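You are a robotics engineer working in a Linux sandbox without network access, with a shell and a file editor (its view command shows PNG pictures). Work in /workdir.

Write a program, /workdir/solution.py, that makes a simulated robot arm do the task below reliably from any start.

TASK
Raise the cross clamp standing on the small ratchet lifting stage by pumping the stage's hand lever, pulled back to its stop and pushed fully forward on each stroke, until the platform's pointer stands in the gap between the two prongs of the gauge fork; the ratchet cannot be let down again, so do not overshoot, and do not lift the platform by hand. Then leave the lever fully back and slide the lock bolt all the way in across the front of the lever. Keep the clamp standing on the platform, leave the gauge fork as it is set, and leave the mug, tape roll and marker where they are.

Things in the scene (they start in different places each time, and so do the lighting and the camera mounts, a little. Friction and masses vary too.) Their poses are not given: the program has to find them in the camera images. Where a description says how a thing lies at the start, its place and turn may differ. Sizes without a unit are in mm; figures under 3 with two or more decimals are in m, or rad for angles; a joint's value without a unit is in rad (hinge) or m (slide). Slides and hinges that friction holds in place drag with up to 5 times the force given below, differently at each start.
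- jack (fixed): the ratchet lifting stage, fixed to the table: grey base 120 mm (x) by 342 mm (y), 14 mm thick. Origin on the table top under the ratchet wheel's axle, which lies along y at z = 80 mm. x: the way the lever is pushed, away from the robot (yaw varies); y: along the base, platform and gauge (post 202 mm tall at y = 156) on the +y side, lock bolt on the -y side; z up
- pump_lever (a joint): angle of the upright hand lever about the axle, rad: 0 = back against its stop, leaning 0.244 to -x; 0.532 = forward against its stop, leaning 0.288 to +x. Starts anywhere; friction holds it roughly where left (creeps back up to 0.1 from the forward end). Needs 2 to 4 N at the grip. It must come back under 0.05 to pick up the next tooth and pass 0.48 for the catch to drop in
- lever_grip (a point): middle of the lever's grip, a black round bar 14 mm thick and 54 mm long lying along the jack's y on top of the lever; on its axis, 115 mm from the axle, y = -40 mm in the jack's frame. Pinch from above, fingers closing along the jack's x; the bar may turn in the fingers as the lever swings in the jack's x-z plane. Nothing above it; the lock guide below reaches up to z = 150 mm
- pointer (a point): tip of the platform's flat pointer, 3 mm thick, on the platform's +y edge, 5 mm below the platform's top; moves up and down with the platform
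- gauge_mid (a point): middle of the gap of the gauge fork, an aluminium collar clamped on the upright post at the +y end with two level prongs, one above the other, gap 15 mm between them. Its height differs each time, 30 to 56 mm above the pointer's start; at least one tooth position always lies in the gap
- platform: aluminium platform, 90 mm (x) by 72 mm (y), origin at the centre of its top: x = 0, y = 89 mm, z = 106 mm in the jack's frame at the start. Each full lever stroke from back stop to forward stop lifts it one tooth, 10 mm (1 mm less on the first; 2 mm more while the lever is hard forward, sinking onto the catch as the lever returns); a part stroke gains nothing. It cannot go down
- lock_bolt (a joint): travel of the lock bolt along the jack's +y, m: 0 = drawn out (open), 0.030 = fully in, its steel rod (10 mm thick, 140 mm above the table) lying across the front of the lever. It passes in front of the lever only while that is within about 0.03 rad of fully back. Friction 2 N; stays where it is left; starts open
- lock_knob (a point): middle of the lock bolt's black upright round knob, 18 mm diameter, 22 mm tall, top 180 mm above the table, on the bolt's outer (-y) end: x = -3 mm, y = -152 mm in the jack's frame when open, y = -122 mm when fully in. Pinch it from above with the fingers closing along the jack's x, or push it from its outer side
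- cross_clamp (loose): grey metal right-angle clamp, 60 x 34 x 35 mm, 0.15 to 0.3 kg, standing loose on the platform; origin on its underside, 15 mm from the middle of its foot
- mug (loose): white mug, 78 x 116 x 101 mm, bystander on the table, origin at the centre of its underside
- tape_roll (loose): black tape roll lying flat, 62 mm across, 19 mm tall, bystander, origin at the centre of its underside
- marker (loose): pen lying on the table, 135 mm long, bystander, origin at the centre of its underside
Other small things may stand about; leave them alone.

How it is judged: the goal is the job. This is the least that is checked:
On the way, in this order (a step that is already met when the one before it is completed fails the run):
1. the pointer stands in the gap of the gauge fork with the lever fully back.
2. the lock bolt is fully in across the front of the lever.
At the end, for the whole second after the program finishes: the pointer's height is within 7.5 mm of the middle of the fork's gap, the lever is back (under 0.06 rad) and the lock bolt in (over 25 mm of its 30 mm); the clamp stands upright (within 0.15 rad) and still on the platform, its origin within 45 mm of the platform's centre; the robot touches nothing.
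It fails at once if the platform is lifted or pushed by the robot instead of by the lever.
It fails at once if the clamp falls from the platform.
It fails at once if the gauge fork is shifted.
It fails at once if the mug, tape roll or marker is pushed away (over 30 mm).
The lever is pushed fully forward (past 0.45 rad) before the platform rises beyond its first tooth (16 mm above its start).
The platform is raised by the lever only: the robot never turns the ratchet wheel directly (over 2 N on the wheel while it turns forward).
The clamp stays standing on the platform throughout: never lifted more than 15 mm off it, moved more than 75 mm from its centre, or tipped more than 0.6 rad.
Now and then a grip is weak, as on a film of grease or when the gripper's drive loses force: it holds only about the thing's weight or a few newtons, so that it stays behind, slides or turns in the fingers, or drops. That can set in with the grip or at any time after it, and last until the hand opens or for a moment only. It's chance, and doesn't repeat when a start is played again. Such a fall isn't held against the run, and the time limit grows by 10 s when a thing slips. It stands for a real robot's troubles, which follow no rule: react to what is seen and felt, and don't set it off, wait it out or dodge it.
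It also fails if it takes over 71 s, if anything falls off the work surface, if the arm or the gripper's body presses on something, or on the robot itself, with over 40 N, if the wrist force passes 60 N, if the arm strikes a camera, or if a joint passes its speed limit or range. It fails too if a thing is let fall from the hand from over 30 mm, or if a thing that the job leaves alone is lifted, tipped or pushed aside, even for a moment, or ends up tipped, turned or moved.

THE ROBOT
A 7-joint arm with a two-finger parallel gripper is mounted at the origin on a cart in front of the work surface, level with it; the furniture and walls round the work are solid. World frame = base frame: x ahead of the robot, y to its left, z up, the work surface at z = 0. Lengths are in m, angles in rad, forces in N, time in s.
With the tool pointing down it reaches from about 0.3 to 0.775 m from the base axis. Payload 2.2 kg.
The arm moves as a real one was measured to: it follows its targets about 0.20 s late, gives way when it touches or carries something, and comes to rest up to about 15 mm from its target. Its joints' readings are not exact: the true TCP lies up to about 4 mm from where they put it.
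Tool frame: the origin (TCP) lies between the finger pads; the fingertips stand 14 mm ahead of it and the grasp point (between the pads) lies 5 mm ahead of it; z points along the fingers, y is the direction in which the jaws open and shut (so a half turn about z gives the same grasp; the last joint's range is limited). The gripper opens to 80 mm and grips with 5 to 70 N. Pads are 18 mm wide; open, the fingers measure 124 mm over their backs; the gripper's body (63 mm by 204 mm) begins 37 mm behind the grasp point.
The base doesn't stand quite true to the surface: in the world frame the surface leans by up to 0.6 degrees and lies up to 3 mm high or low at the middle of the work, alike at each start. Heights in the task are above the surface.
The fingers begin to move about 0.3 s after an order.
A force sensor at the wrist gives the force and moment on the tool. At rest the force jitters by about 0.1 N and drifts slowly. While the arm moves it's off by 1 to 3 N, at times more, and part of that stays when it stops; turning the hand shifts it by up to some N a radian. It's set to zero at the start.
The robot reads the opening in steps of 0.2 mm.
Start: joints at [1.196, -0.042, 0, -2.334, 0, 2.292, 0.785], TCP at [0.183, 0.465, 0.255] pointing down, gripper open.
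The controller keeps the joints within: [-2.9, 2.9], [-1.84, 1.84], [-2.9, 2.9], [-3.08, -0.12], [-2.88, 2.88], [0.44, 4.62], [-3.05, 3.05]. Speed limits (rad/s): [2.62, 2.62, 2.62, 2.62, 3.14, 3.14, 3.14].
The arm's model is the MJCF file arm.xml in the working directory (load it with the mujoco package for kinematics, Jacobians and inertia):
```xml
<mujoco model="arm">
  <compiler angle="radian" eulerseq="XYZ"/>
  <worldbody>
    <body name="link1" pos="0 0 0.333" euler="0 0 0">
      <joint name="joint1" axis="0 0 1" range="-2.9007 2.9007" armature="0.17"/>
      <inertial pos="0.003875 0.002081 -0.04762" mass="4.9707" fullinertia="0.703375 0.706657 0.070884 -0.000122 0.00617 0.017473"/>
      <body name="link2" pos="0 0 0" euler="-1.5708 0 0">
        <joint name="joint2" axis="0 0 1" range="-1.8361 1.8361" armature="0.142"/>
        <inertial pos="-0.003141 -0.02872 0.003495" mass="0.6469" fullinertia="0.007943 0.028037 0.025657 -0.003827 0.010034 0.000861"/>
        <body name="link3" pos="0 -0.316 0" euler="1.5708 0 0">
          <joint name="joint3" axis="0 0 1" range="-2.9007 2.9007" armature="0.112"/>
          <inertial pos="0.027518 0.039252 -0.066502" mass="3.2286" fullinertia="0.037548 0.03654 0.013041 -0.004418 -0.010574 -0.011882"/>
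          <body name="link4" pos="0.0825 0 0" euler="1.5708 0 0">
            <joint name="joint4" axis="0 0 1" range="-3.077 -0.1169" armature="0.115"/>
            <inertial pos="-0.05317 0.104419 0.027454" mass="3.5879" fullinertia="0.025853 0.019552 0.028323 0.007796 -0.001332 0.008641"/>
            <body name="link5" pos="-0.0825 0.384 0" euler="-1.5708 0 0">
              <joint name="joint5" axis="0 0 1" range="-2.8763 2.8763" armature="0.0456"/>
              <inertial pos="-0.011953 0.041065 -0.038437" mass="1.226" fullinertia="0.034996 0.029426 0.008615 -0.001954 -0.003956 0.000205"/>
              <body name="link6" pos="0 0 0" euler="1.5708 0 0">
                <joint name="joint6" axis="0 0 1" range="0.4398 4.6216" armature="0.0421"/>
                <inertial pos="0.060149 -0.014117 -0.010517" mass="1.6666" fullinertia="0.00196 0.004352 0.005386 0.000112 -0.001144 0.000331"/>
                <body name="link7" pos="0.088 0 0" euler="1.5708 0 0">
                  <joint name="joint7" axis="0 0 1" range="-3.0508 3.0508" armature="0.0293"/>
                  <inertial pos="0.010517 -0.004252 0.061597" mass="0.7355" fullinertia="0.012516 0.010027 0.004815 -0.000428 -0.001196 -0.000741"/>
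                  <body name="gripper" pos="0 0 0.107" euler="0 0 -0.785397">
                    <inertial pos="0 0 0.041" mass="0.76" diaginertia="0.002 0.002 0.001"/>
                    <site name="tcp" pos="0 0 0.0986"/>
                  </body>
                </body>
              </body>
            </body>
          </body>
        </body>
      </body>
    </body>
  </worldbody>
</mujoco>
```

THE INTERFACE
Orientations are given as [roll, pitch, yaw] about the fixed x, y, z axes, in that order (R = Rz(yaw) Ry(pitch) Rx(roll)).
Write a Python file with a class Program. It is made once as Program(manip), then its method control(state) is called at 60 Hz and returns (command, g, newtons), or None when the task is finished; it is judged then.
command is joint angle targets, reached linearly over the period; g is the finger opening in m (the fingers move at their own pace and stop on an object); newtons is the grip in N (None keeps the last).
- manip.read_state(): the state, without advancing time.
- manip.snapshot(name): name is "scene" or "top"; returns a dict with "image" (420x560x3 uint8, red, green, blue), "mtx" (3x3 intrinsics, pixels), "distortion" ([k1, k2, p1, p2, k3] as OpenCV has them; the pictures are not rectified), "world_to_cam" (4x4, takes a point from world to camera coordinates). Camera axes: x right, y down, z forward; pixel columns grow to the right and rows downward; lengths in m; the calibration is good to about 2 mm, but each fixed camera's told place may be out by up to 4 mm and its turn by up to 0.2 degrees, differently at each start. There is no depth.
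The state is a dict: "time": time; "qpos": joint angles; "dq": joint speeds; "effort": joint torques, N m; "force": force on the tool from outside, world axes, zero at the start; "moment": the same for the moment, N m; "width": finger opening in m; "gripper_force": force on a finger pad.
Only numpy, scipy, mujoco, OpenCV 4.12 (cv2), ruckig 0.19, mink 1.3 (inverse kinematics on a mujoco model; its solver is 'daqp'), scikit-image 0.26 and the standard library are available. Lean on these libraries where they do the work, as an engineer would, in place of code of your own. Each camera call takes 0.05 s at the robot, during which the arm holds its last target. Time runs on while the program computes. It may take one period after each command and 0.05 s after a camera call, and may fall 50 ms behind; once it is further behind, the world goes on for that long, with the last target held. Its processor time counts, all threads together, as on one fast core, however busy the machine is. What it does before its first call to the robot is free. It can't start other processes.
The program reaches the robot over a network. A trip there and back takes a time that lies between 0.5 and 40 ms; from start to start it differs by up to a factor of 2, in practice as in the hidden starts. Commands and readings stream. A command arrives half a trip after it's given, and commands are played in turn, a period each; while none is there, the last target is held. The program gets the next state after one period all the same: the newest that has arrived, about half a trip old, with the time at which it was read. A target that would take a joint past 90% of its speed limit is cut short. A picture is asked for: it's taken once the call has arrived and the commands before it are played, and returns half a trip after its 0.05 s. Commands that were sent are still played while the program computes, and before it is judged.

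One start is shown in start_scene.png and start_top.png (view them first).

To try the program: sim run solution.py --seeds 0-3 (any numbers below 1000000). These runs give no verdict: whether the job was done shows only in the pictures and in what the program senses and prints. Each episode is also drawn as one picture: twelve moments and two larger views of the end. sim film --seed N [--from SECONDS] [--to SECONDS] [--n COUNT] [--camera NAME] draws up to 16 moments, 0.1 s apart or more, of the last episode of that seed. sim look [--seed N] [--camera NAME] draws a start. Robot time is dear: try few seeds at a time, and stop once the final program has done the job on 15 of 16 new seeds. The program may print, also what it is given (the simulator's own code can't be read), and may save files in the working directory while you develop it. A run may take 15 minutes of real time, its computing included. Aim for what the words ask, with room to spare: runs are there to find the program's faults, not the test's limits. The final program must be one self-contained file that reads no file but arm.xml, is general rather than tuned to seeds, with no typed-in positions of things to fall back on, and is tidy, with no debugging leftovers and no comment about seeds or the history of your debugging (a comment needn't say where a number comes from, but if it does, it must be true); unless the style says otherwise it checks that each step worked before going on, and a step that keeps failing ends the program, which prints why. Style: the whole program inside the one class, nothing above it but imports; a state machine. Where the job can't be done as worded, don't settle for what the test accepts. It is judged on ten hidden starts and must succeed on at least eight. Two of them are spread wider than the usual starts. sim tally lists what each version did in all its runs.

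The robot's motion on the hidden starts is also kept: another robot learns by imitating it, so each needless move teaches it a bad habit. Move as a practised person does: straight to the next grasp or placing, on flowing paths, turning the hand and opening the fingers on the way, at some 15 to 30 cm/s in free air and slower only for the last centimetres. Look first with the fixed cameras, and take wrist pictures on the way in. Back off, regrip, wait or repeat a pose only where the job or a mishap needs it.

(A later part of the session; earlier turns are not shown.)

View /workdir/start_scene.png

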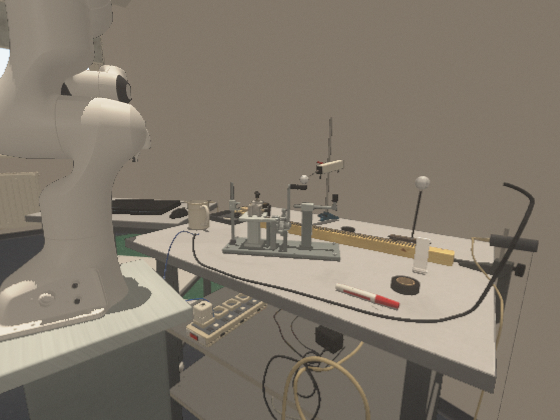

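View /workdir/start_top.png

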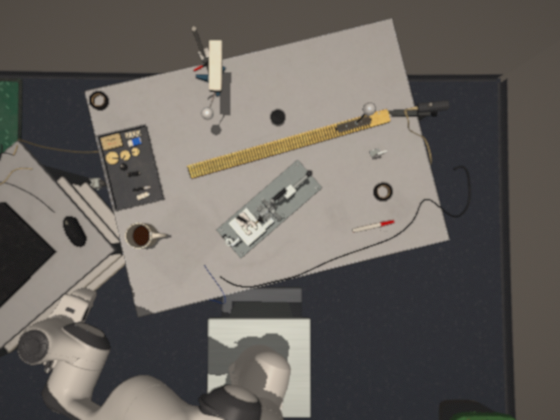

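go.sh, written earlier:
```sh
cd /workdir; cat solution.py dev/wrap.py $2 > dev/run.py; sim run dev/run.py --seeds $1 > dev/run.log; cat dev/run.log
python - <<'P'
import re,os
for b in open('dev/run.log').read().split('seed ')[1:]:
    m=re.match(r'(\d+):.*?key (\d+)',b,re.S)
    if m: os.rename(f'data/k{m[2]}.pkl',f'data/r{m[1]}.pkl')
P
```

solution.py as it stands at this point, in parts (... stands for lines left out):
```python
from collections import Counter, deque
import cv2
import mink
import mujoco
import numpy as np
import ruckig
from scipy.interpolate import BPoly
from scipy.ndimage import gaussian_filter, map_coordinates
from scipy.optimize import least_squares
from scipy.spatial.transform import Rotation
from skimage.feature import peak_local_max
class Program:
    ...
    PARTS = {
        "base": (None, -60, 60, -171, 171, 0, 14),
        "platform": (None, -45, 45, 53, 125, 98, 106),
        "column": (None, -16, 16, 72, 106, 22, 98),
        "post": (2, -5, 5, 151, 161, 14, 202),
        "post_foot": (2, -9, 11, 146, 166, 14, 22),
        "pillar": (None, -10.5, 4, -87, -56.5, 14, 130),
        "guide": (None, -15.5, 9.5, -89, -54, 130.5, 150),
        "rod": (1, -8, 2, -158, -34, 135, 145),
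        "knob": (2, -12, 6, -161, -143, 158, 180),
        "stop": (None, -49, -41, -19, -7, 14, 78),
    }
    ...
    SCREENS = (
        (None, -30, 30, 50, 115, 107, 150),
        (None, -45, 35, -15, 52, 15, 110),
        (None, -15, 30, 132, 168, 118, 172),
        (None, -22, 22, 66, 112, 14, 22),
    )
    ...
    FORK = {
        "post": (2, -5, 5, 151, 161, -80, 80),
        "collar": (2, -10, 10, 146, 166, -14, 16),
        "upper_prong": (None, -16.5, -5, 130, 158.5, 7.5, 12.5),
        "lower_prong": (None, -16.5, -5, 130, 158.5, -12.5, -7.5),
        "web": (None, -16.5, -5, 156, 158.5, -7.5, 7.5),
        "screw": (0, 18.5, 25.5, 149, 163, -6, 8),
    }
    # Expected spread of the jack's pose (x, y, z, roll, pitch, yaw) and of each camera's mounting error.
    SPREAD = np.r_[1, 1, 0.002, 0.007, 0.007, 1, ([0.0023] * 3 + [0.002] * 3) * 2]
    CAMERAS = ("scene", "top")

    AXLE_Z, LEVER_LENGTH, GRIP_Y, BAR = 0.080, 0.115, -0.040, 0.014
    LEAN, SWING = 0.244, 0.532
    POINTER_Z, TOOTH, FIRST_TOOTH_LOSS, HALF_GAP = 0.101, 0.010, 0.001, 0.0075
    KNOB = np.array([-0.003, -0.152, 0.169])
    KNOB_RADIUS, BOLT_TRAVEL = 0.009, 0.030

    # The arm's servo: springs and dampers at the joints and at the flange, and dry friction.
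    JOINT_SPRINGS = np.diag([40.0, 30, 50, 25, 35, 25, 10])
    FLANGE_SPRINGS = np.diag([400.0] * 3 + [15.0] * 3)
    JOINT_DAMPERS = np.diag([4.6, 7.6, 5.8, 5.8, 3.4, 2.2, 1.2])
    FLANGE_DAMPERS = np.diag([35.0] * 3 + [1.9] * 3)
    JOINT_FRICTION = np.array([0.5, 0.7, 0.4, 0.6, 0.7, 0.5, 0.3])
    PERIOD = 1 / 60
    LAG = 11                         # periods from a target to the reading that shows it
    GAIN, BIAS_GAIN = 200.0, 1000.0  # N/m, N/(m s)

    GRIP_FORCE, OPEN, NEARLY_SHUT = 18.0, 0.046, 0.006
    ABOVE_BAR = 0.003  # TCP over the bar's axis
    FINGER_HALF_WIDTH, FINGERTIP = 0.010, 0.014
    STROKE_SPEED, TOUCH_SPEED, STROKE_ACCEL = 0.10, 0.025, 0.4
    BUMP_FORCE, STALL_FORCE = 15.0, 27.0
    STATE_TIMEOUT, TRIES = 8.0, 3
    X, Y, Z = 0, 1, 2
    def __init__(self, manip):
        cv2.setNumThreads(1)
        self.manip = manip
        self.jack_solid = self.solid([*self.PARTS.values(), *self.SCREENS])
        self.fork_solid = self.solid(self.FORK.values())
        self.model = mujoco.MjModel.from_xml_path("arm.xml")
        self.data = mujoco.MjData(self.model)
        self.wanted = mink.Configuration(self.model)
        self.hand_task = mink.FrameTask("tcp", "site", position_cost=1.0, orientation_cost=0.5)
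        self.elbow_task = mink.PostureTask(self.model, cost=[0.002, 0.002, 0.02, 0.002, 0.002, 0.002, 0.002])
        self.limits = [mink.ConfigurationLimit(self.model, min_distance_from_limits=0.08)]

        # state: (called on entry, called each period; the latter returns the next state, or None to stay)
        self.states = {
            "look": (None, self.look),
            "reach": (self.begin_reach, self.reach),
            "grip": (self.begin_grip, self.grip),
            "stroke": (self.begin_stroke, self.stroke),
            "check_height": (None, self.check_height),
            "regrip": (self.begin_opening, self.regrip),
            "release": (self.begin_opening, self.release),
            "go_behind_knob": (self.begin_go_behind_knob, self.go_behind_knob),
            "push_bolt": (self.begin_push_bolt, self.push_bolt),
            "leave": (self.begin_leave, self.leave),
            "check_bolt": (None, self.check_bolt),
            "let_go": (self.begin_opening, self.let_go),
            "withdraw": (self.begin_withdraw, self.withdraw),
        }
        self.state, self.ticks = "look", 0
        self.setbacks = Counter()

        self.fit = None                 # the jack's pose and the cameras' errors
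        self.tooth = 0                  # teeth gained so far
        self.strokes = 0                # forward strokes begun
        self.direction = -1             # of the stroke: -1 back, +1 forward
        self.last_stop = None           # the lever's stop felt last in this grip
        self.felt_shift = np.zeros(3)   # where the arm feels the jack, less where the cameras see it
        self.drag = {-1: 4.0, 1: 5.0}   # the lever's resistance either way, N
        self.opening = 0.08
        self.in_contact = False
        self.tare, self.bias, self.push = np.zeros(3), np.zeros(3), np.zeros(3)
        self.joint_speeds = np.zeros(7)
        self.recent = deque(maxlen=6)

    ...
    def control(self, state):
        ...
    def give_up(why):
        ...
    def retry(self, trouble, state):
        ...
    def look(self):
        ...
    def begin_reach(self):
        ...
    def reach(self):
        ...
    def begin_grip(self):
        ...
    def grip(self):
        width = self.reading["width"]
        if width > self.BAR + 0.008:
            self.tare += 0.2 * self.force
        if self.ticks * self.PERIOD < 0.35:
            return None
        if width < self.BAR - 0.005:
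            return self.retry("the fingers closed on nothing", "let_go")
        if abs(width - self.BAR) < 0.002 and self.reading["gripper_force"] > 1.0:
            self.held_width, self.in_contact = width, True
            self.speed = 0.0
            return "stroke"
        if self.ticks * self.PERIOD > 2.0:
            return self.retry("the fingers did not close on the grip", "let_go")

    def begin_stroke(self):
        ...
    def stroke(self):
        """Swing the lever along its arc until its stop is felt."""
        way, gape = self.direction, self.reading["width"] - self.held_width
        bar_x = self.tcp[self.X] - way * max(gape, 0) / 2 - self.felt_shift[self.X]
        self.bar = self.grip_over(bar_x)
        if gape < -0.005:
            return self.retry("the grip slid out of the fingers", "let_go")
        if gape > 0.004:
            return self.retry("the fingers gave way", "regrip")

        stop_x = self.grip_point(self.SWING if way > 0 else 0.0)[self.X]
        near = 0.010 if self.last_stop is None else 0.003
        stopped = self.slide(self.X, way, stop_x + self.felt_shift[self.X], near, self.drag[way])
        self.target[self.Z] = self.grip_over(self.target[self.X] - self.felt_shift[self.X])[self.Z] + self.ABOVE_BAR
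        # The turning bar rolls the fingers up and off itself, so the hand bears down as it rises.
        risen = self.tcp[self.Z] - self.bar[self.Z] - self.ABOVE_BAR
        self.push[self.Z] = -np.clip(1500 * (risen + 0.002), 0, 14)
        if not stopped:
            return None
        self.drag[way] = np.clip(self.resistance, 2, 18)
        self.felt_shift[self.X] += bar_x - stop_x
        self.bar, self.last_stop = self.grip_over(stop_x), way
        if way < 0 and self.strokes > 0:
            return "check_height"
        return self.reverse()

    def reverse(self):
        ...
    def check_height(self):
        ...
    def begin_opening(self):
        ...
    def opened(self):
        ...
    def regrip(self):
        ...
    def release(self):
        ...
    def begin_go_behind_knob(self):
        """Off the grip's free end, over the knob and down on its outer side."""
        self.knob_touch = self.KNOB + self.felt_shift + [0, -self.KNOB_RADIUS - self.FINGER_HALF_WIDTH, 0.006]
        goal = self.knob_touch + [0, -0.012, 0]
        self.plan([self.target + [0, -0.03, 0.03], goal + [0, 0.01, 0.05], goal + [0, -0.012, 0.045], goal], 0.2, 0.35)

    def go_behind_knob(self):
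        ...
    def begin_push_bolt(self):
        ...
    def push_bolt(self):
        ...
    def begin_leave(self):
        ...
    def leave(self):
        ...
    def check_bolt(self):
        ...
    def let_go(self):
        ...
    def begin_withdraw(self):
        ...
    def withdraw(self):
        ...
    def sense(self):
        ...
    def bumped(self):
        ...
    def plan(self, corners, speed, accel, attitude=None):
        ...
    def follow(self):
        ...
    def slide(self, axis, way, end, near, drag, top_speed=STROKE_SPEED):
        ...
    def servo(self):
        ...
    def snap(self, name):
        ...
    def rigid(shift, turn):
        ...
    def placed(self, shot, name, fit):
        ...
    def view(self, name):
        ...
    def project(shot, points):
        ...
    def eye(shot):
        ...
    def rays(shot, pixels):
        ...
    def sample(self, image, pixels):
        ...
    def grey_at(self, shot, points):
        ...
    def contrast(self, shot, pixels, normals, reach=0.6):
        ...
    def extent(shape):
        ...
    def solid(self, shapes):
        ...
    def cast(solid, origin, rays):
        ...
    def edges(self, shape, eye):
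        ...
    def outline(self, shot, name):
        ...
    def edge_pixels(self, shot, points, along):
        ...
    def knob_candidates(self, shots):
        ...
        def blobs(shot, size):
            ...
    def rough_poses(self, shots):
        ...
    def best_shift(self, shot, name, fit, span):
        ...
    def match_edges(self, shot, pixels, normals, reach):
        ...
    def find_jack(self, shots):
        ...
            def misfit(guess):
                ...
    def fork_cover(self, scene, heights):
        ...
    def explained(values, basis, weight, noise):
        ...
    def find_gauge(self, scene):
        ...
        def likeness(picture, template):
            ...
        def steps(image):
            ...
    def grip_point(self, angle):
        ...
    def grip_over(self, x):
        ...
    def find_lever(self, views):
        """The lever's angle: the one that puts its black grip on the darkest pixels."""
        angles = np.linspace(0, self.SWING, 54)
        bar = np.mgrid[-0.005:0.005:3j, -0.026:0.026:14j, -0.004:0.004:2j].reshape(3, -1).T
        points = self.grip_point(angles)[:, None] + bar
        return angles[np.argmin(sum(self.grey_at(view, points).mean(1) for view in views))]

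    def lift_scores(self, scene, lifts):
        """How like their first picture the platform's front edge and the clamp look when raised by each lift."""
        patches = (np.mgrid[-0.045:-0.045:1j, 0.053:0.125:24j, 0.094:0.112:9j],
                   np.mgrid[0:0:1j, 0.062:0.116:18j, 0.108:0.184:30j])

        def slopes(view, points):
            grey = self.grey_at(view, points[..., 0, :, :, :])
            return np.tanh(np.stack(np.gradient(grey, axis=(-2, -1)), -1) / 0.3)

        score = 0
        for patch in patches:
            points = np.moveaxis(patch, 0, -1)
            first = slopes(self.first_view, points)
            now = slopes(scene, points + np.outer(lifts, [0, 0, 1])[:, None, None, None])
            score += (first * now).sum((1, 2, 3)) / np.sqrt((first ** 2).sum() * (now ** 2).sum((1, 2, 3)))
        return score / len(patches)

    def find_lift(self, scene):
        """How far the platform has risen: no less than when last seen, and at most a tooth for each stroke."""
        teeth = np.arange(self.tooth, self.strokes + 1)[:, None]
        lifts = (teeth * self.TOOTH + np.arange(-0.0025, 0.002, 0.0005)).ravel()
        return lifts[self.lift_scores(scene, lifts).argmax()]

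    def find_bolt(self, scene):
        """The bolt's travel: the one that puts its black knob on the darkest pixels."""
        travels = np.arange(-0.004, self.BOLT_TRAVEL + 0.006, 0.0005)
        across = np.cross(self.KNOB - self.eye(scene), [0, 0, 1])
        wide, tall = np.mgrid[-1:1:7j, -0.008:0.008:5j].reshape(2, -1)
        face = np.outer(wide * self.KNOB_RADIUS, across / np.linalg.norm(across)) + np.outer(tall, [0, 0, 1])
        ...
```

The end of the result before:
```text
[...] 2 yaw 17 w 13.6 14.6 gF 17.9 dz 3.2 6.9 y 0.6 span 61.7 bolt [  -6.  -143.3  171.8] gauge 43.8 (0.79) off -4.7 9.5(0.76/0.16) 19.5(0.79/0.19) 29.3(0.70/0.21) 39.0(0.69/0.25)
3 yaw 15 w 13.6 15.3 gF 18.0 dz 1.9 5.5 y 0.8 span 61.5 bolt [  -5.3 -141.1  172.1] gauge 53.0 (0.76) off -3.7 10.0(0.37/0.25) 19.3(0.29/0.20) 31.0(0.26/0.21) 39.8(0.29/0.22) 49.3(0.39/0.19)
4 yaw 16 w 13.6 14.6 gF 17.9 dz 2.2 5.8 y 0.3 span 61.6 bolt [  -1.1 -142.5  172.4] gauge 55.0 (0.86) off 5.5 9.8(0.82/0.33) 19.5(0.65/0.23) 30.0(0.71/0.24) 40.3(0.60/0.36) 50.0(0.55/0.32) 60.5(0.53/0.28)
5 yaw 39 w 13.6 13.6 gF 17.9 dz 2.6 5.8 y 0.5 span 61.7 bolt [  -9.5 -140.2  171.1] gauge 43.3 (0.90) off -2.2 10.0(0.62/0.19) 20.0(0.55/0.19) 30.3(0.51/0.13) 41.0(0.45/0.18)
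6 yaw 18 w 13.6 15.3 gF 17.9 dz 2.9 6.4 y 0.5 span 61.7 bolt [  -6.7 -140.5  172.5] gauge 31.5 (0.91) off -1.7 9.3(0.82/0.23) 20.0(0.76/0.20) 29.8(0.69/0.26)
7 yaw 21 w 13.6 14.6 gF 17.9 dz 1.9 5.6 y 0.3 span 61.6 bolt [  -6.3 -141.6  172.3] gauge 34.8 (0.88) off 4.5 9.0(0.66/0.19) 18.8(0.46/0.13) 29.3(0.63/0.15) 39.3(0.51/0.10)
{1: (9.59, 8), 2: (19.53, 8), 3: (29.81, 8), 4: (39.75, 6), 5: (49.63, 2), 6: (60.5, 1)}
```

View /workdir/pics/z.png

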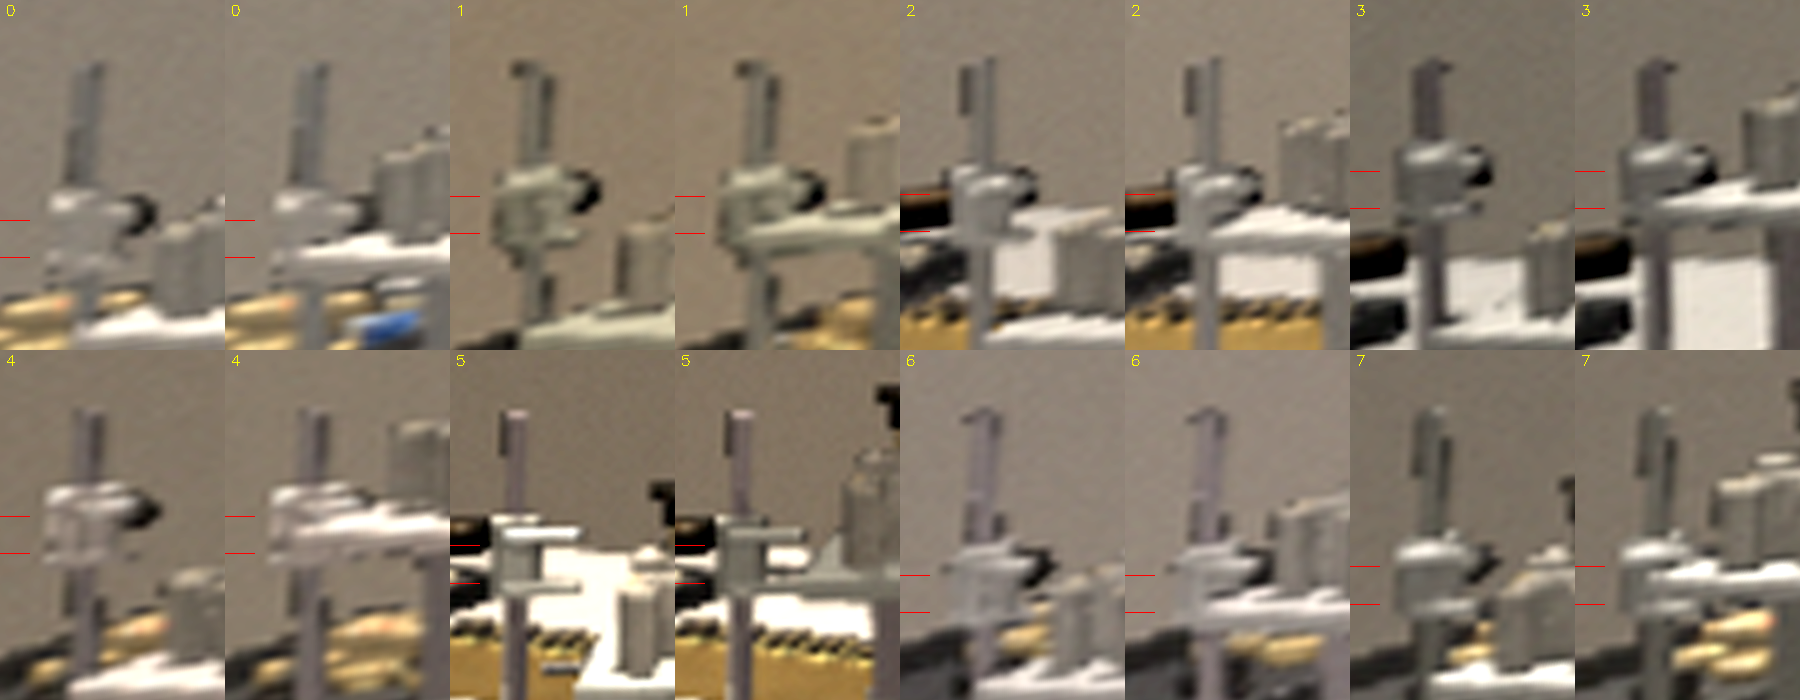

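```bash
cd /workdir; python - <<'E'
import pickle,cv2,numpy as np,sys
sys.path.insert(0,'.');from solution import Program as Pg
R=[]
for sd in (3,7,5):
    log,fit,pics=pickle.load(open(f'data/r{sd}.pkl','rb'));p=Pg.__new__(Pg);row=[]
    for x in [x for x in pics if x['name']=='scene'][:5]:
        v=p.placed(x,'scene',fit);Y,Z=np.meshgrid(np.arange(.18,.0,-.0005),np.arange(.25,.05,-.0005));u=p.project(v,np.stack([Y*0,Y,Z],-1)).astype(np.float32)
        im=cv2.remap(v['image'],u,None,cv2.INTER_CUBIC);row.append(np.clip((im-30.)*1.5,0,255).astype(np.uint8))
    R.append(np.hstack(row))
cv2.imwrite('pics/z.png',np.vstack(R)[:,:,::-1])
E
```

View /workdir/pics/z.png

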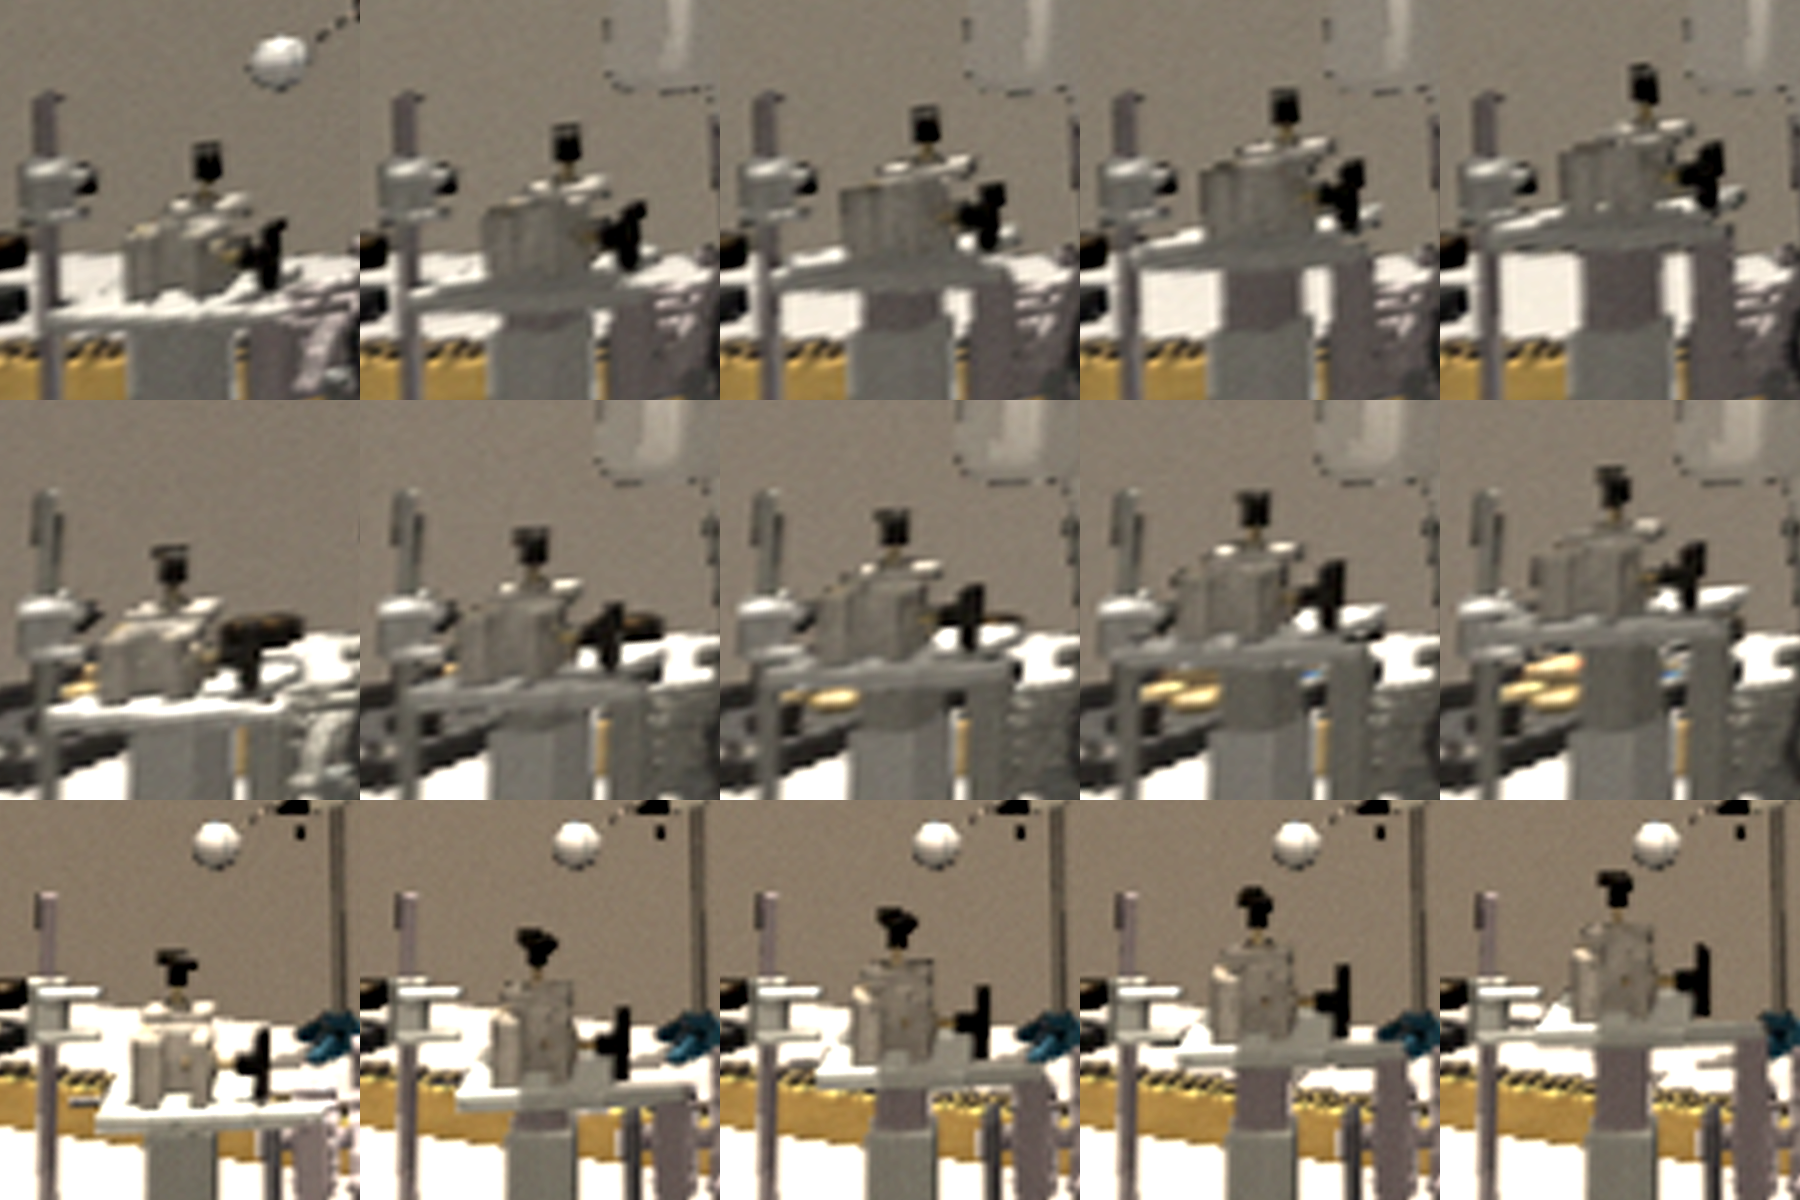

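```bash
cd /workdir; export OMP_NUM_THREADS=1 OPENBLAS_NUM_THREADS=1
python - <<'E'
s=open('solution.py').read()
def rep(a,b):
    global s
    assert s.count(a)==1,a
    s=s.replace(a,b)
a=s.index("    def lift_scores");b=s.index("    def find_lift")
s=s[:a]+'''    def lift_scores(self, scene, lifts):
        """How like their first picture the platform and the clamp look when raised by each lift."""
        front_edge = np.mgrid[-0.045:-0.045:1j, 0.053:0.125:24j, 0.094:0.112:9j]
        clamp = np.mgrid[0:0:1j, 0.062:0.116:18j, 0.108:0.184:30j]
        clamp_top = np.mgrid[0:0:1j, 0.050:0.125:25j, 0.150:0.195:18j]

        def slopes(grey):
            return np.tanh(np.stack(np.gradient(grey, axis=(1, 2)), -1) / 0.3)

        def black(grey):
            """The clamp's black thumbscrew, which the hand's shadow does not change."""
            grey = np.minimum(grey, np.median(grey, axis=(1, 2), keepdims=True) - 0.5)
            return grey - grey.mean((1, 2), keepdims=True)

        score = 0
        for patch, feature, weight in ((front_edge, slopes, 0.2), (clamp, slopes, 0.4), (clamp_top, black, 0.4)):
            points = np.moveaxis(patch, 0, -1)
            raised = points + np.outer(lifts, [0, 0, 1])[:, None, None]
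            first = feature(self.grey_at(self.first_view, points)).ravel()
            now = feature(self.grey_at(scene, raised)).reshape(len(lifts), -1)
            score += weight * (now @ first) / (np.linalg.norm(first) * np.linalg.norm(now, axis=1) + 1e-6)
        return score

'''+s[b:]
rep("0.101, 0.010, 0.001, 0.0075","0.101, 0.010, 0.0005");rep(", FIRST_TOOTH_LOSS, HALF_GAP",", FIRST_TOOTH_LOSS")
rep('''        if abs(width - self.BAR) < 0.002 and self.reading["gripper_force"] > 1.0:
            self.held_width, self.in_contact = width, True
            self.speed = 0.0
''','''        if width < self.BAR + 0.0015 and self.reading["gripper_force"] > 0.3:
            self.speed, self.in_contact = 0.0, True
''')
rep("- self.held_width","- self.BAR")
rep("[0.5, 0.7, 0.4, 0.6, 0.7, 0.5, 0.3]","[0.5, 0.9, 0.4, 0.8, 0.7, 0.5, 0.3]")
rep("self.FINGER_HALF_WIDTH, 0.006]","self.FINGER_HALF_WIDTH, 0.008]")
rep("np.arange(-0.0025, 0.002, 0.0005)","np.arange(-0.002, 0.0016, 0.0005)")
open('solution.py','w').write(s)
E
python dev/audit.py 0 1 2 3 4 5 6 7 | sed 's/.*off//'
cat > dev/fault.py <<'E'

_Logged = Program
class Program(_Logged):
    """faults: 1) fingers pried open during the 2nd forward stroke; 2) a short stroke; 3) lever left off its stop"""
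    def __init__(s,m):
        super().__init__(m);s.f1=0;s.f2=0;s.f3=0
    def slide(s,axis,way,*a,**k):
        r=super().slide(axis,way,*a,**k)
        if axis==0 and way>0 and s.strokes==3 and s.tcp[0]>0.005 and not s.f2:
            s.f2=1;s.direction=-1;print('inject short stroke');return False
        return r
    def opened(s):
        if s.state=='release' and s.f3<45:
            s.f3+=1;s.opening=0 if s.f3<45 else s.OPEN;s.target[0]+=.0005*(s.target[0]<-.015);s.push[:]=[4,0,0];s.rest[0]=s.tcp[0];s.ticks=0;return False
        return super().opened()
    def control(s,st):
        r=super().control(st)
        if r is None:return r
        if s.f1==0 and s.state=='stroke' and s.strokes==2 and s.direction>0 and s.tcp[0]>-.02:s.f1=1;print('inject pry')
        if s.f1==1:
            if s.state=='regrip':s.f1=2
            else:return r[0],.03,r[2]
        return r
E
bash dev/go.sh 8 dev/fault.py; python dev/plot.py 0 99 data/r8.pkl
```

View /workdir/pics/z.png

```text
 -4.0 9.5(0.87/0.34) 19.8(0.84/0.35) 29.5(0.80/0.33)
 -3.7 9.8(0.80/0.37) 19.5(0.83/0.37) 29.5(0.78/0.41) 39.3(0.72/0.26)
 -4.7 9.5(0.85/0.31) 19.5(0.86/0.32) 29.3(0.81/0.26) 39.0(0.81/0.34)
 -4.0 9.8(0.65/0.36) 18.8(0.59/0.32) 28.0(0.57/0.33) 39.5(0.56/0.35) 49.0(0.60/0.27)
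 -45.5 9.8(0.89/0.41) 19.5(0.81/0.36) 29.8(0.77/0.39) 39.3(0.51/0.38) 0.3(0.49/0.42) 9.5(0.46/0.40)
 -2.7 10.0(0.76/0.37) 20.3(0.71/0.36) 30.3(0.70/0.34) 40.5(0.66/0.28)
 -1.7 9.3(0.88/0.35) 19.8(0.83/0.38) 29.8(0.79/0.38)
 4.8 9.3(0.79/0.36) 19.3(0.69/0.36) 29.3(0.74/0.31) 39.5(0.70/0.36)
{0: (0.25, 1), 1: (9.58, 9), 2: (19.53, 8), 3: (29.41, 8), 4: (39.5, 6), 5: (49.0, 1)}
seed 8: ran (30.8 s, 0.31 s of it while the program computed)
  peaks (forces smoothed over 0.04 s; joint_speed as a share of its limit): {'wrist_N': 16.68, 'joint_speed': 0.48}
  printed:
    The gap is 48.8 mm above the pointer: 5 strokes.
    8.4 s: the platform is up 9.5 mm, tooth 1.
    inject pry
    9.4 s: the fingers gave way; trying again.
    12.9 s: the platform is up 19.5 mm, tooth 2.
    inject short stroke
    15.0 s: the platform is up 19.5 mm, tooth 2.
    15.0 s: a stroke did not lift the platform; trying again.
    17.8 s: the platform is up 29.5 mm, tooth 3.
    20.7 s: the platform is up 39.5 mm, tooth 4.
    23.6 s: the platform is up 49.0 mm, tooth 5.
    Done: tooth 5, lever back, bolt in 28 mm.
    key 40444323 drag {-1: np.float64(5.2584952734394355), 1: np.float64(6.348598073189214)} shift -0.0024
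seed 8 drawn, picture: /workdir/pics/film_77_8.png
1 run
```

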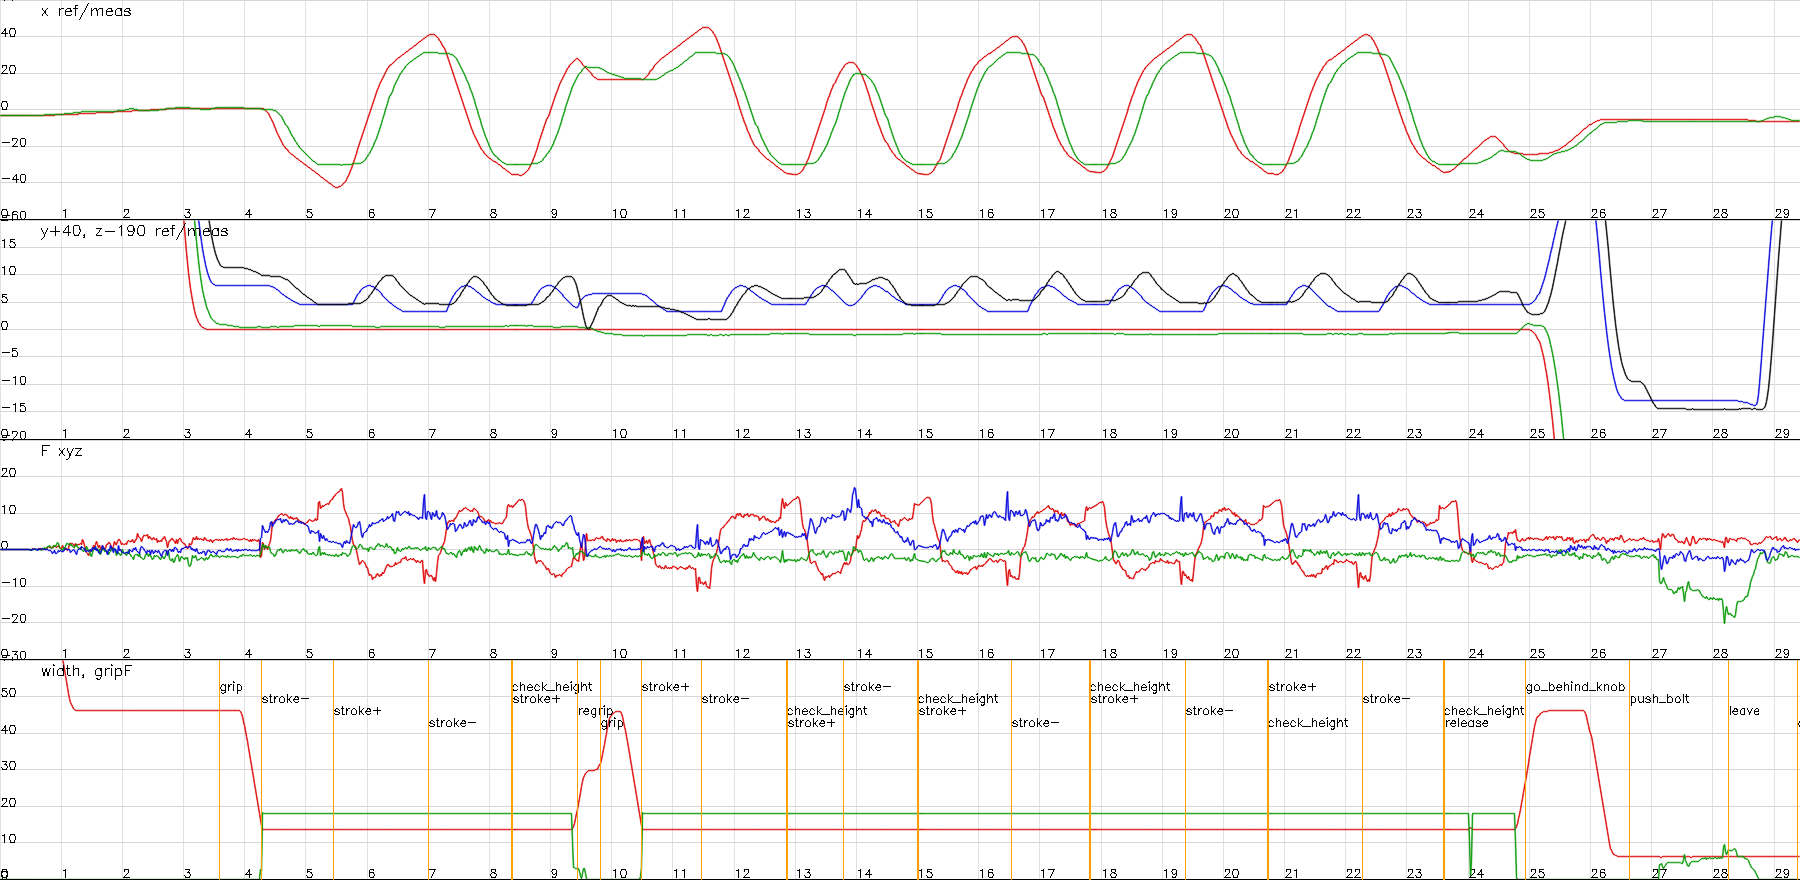

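```bash
cd /workdir; python - <<'E'
import pickle,cv2,numpy as np,sys
sys.path.insert(0,'.');from solution import Program as Pg
np.set_printoptions(suppress=True,precision=2,linewidth=200)
log,fit,pics=pickle.load(open(f'data/r4.pkl','rb'));cur=[None];p=Pg(type('M',(),{'snapshot':lambda s,n:cur[0]})());p.fit=fit;row=[]
for x in [x for x in pics if x['name']=='scene']:
    cur[0]=x;v=p.view('scene')
    if not row:p.first_view=v
    print(p.lift_scores(v,np.r_[0,np.arange(1,8)*.01-.0005]))
    Y,Z=np.meshgrid(np.arange(.18,.0,-.0004),np.arange(.27,.07,-.0004));u=p.project(v,np.stack([Y*0,Y,Z],-1)).astype(np.float32)
    im=cv2.remap(v['image'],u,None,cv2.INTER_CUBIC);row.append(np.clip((im-30.)*1.5,0,255).astype(np.uint8))
cv2.imwrite('pics/z.png',np.vstack([np.hstack(row[:4]),np.hstack(row[4:])])[:,:,::-1])
E
```

View /workdir/pics/z.png

```text
[ 1.    0.21 -0.01 -0.03  0.11  0.12  0.04  0.02]
[ 0.3   0.89  0.15 -0.07  0.06  0.11  0.04 -0.01]
[ 0.02  0.22  0.81  0.16 -0.03 -0.04  0.05  0.04]
[ 0.09 -0.03  0.24  0.77  0.12 -0.05 -0.06  0.02]
[ 0.37  0.04  0.01  0.35  0.51  0.02 -0.06 -0.06]
[ 0.49  0.4   0.04  0.02  0.13  0.31 -0.01 -0.03]
[ 0.35  0.46  0.36  0.07 -0.01 -0.01  0.28 -0.03]
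[ 0.34  0.45  0.37  0.01 -0.03  0.24  0.75  0.04]
```

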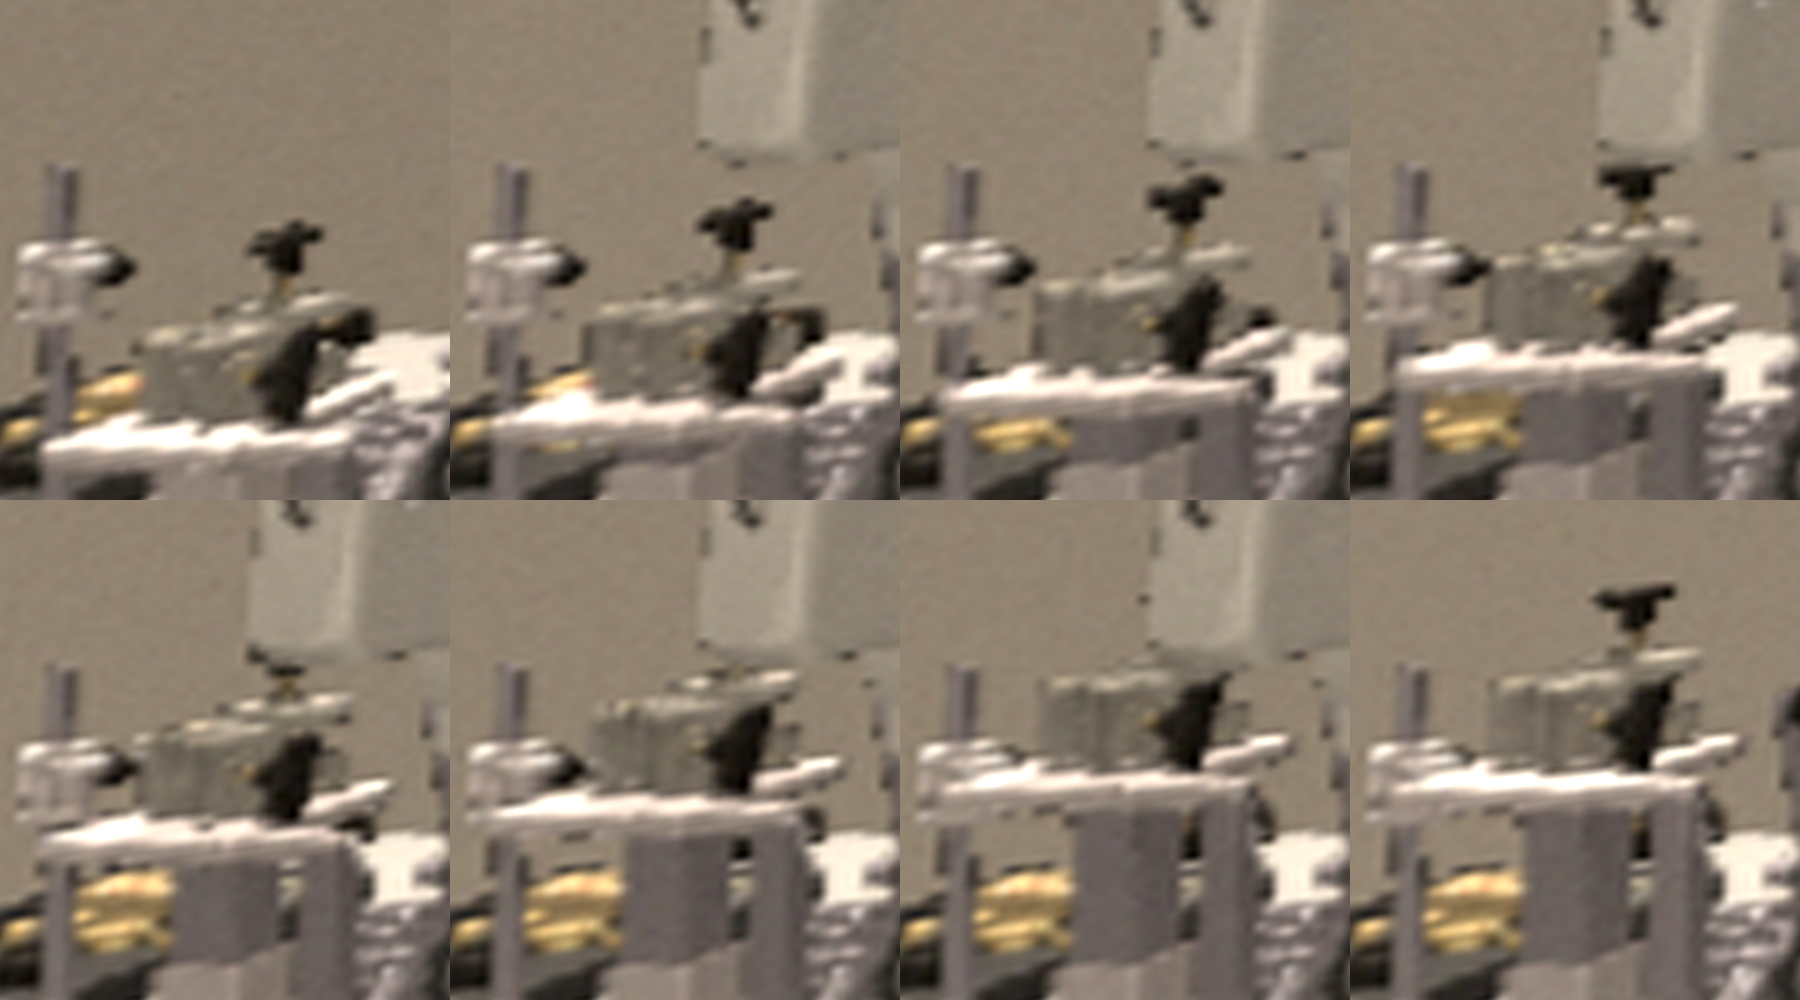

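```bash
cd /workdir; export OMP_NUM_THREADS=1 OPENBLAS_NUM_THREADS=1
cat > dev/t5.py <<'E'
import pickle,cv2,numpy as np,sys
np.set_printoptions(suppress=True,precision=2,linewidth=200)
src=open('solution.py').read()
def test(src):
    ns={};exec(src,ns);Pg=ns['Program'];M=[]
    for sd in sys.argv[1:]:
        log,fit,pics=pickle.load(open(f'data/r{sd}.pkl','rb'));cur=[pics[0]];p=Pg(type('M',(),{'snapshot':lambda s,n:cur[0]})());p.fit=fit;p.first_view=p.view('scene')
        for x,nx in zip(pics,pics[1:]):
            if x['state']!='check_height':continue
            cur[0]=x;k=nx['tooth'];l=(np.arange(k-1,k+2)[:,None]*.01+np.arange(-.002,.0016,.0005));s=p.lift_scores(p.view('scene'),l.ravel()).reshape(3,-1).max(1);M.append([s[1]-s[0],s[1]-s[2]])
    print(np.sort(M,0)[:6].T.ravel(),np.mean(M,0))
test(src)
for patch in ('0.040:0.125:28j, 0.112:0.190:30j','0.040:0.125:28j, 0.112:0.160:20j'):
  for th in ('np.median(grey, axis=(1, 2), keepdims=True) - 0.5','np.median(grey, axis=(1, 2), keepdims=True) - 1.5'):
    for f in ('grey - grey.mean((1, 2), keepdims=True)','np.gradient(grey,axis=2)'):
      print(patch,th[-5:],f[:12],end=' ');test(src.replace('0.050:0.125:25j, 0.150:0.195:18j',patch).replace('np.median(grey, axis=(1, 2), keepdims=True) - 0.5',th).replace('grey - grey.mean((1, 2), keepdims=True)',f))
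E
python dev/t5.py 0 1 2 3 4 5 6 7 8
```

```text
[0.14 0.19 0.26 0.29 0.3  0.32 0.26 0.27 0.29 0.32 0.32 0.33] [0.46 0.49]
0.040:0.125:28j, 0.112:0.190:30j - 0.5 grey - grey. [0.25 0.28 0.29 0.3  0.31 0.31 0.21 0.25 0.25 0.26 0.32 0.33] [0.42 0.44]
0.040:0.125:28j, 0.112:0.190:30j - 0.5 np.gradient( [0.3  0.35 0.36 0.37 0.42 0.42 0.42 0.42 0.43 0.43 0.45 0.48] [0.58 0.62]
0.040:0.125:28j, 0.112:0.190:30j - 1.5 grey - grey. [0.27 0.31 0.31 0.32 0.33 0.33 0.24 0.28 0.29 0.3  0.33 0.35] [0.44 0.46]
0.040:0.125:28j, 0.112:0.190:30j - 1.5 np.gradient( [0.34 0.36 0.4  0.42 0.45 0.46 0.45 0.46 0.46 0.46 0.52 0.53] [0.6  0.66]
0.040:0.125:28j, 0.112:0.160:20j - 0.5 grey - grey. [0.25 0.28 0.28 0.28 0.3  0.3  0.22 0.24 0.25 0.26 0.32 0.34] [0.4  0.44]
0.040:0.125:28j, 0.112:0.160:20j - 0.5 np.gradient( [0.28 0.31 0.36 0.39 0.39 0.39 0.42 0.43 0.44 0.44 0.44 0.47] [0.55 0.6 ]
0.040:0.125:28j, 0.112:0.160:20j - 1.5 grey - grey. [0.26 0.29 0.29 0.3  0.3  0.31 0.24 0.26 0.27 0.28 0.35 0.35] [0.41 0.46]
0.040:0.125:28j, 0.112:0.160:20j - 1.5 np.gradient( [0.29 0.32 0.36 0.4  0.43 0.44 0.45 0.46 0.47 0.48 0.49 0.5 ] [0.57 0.63]
```

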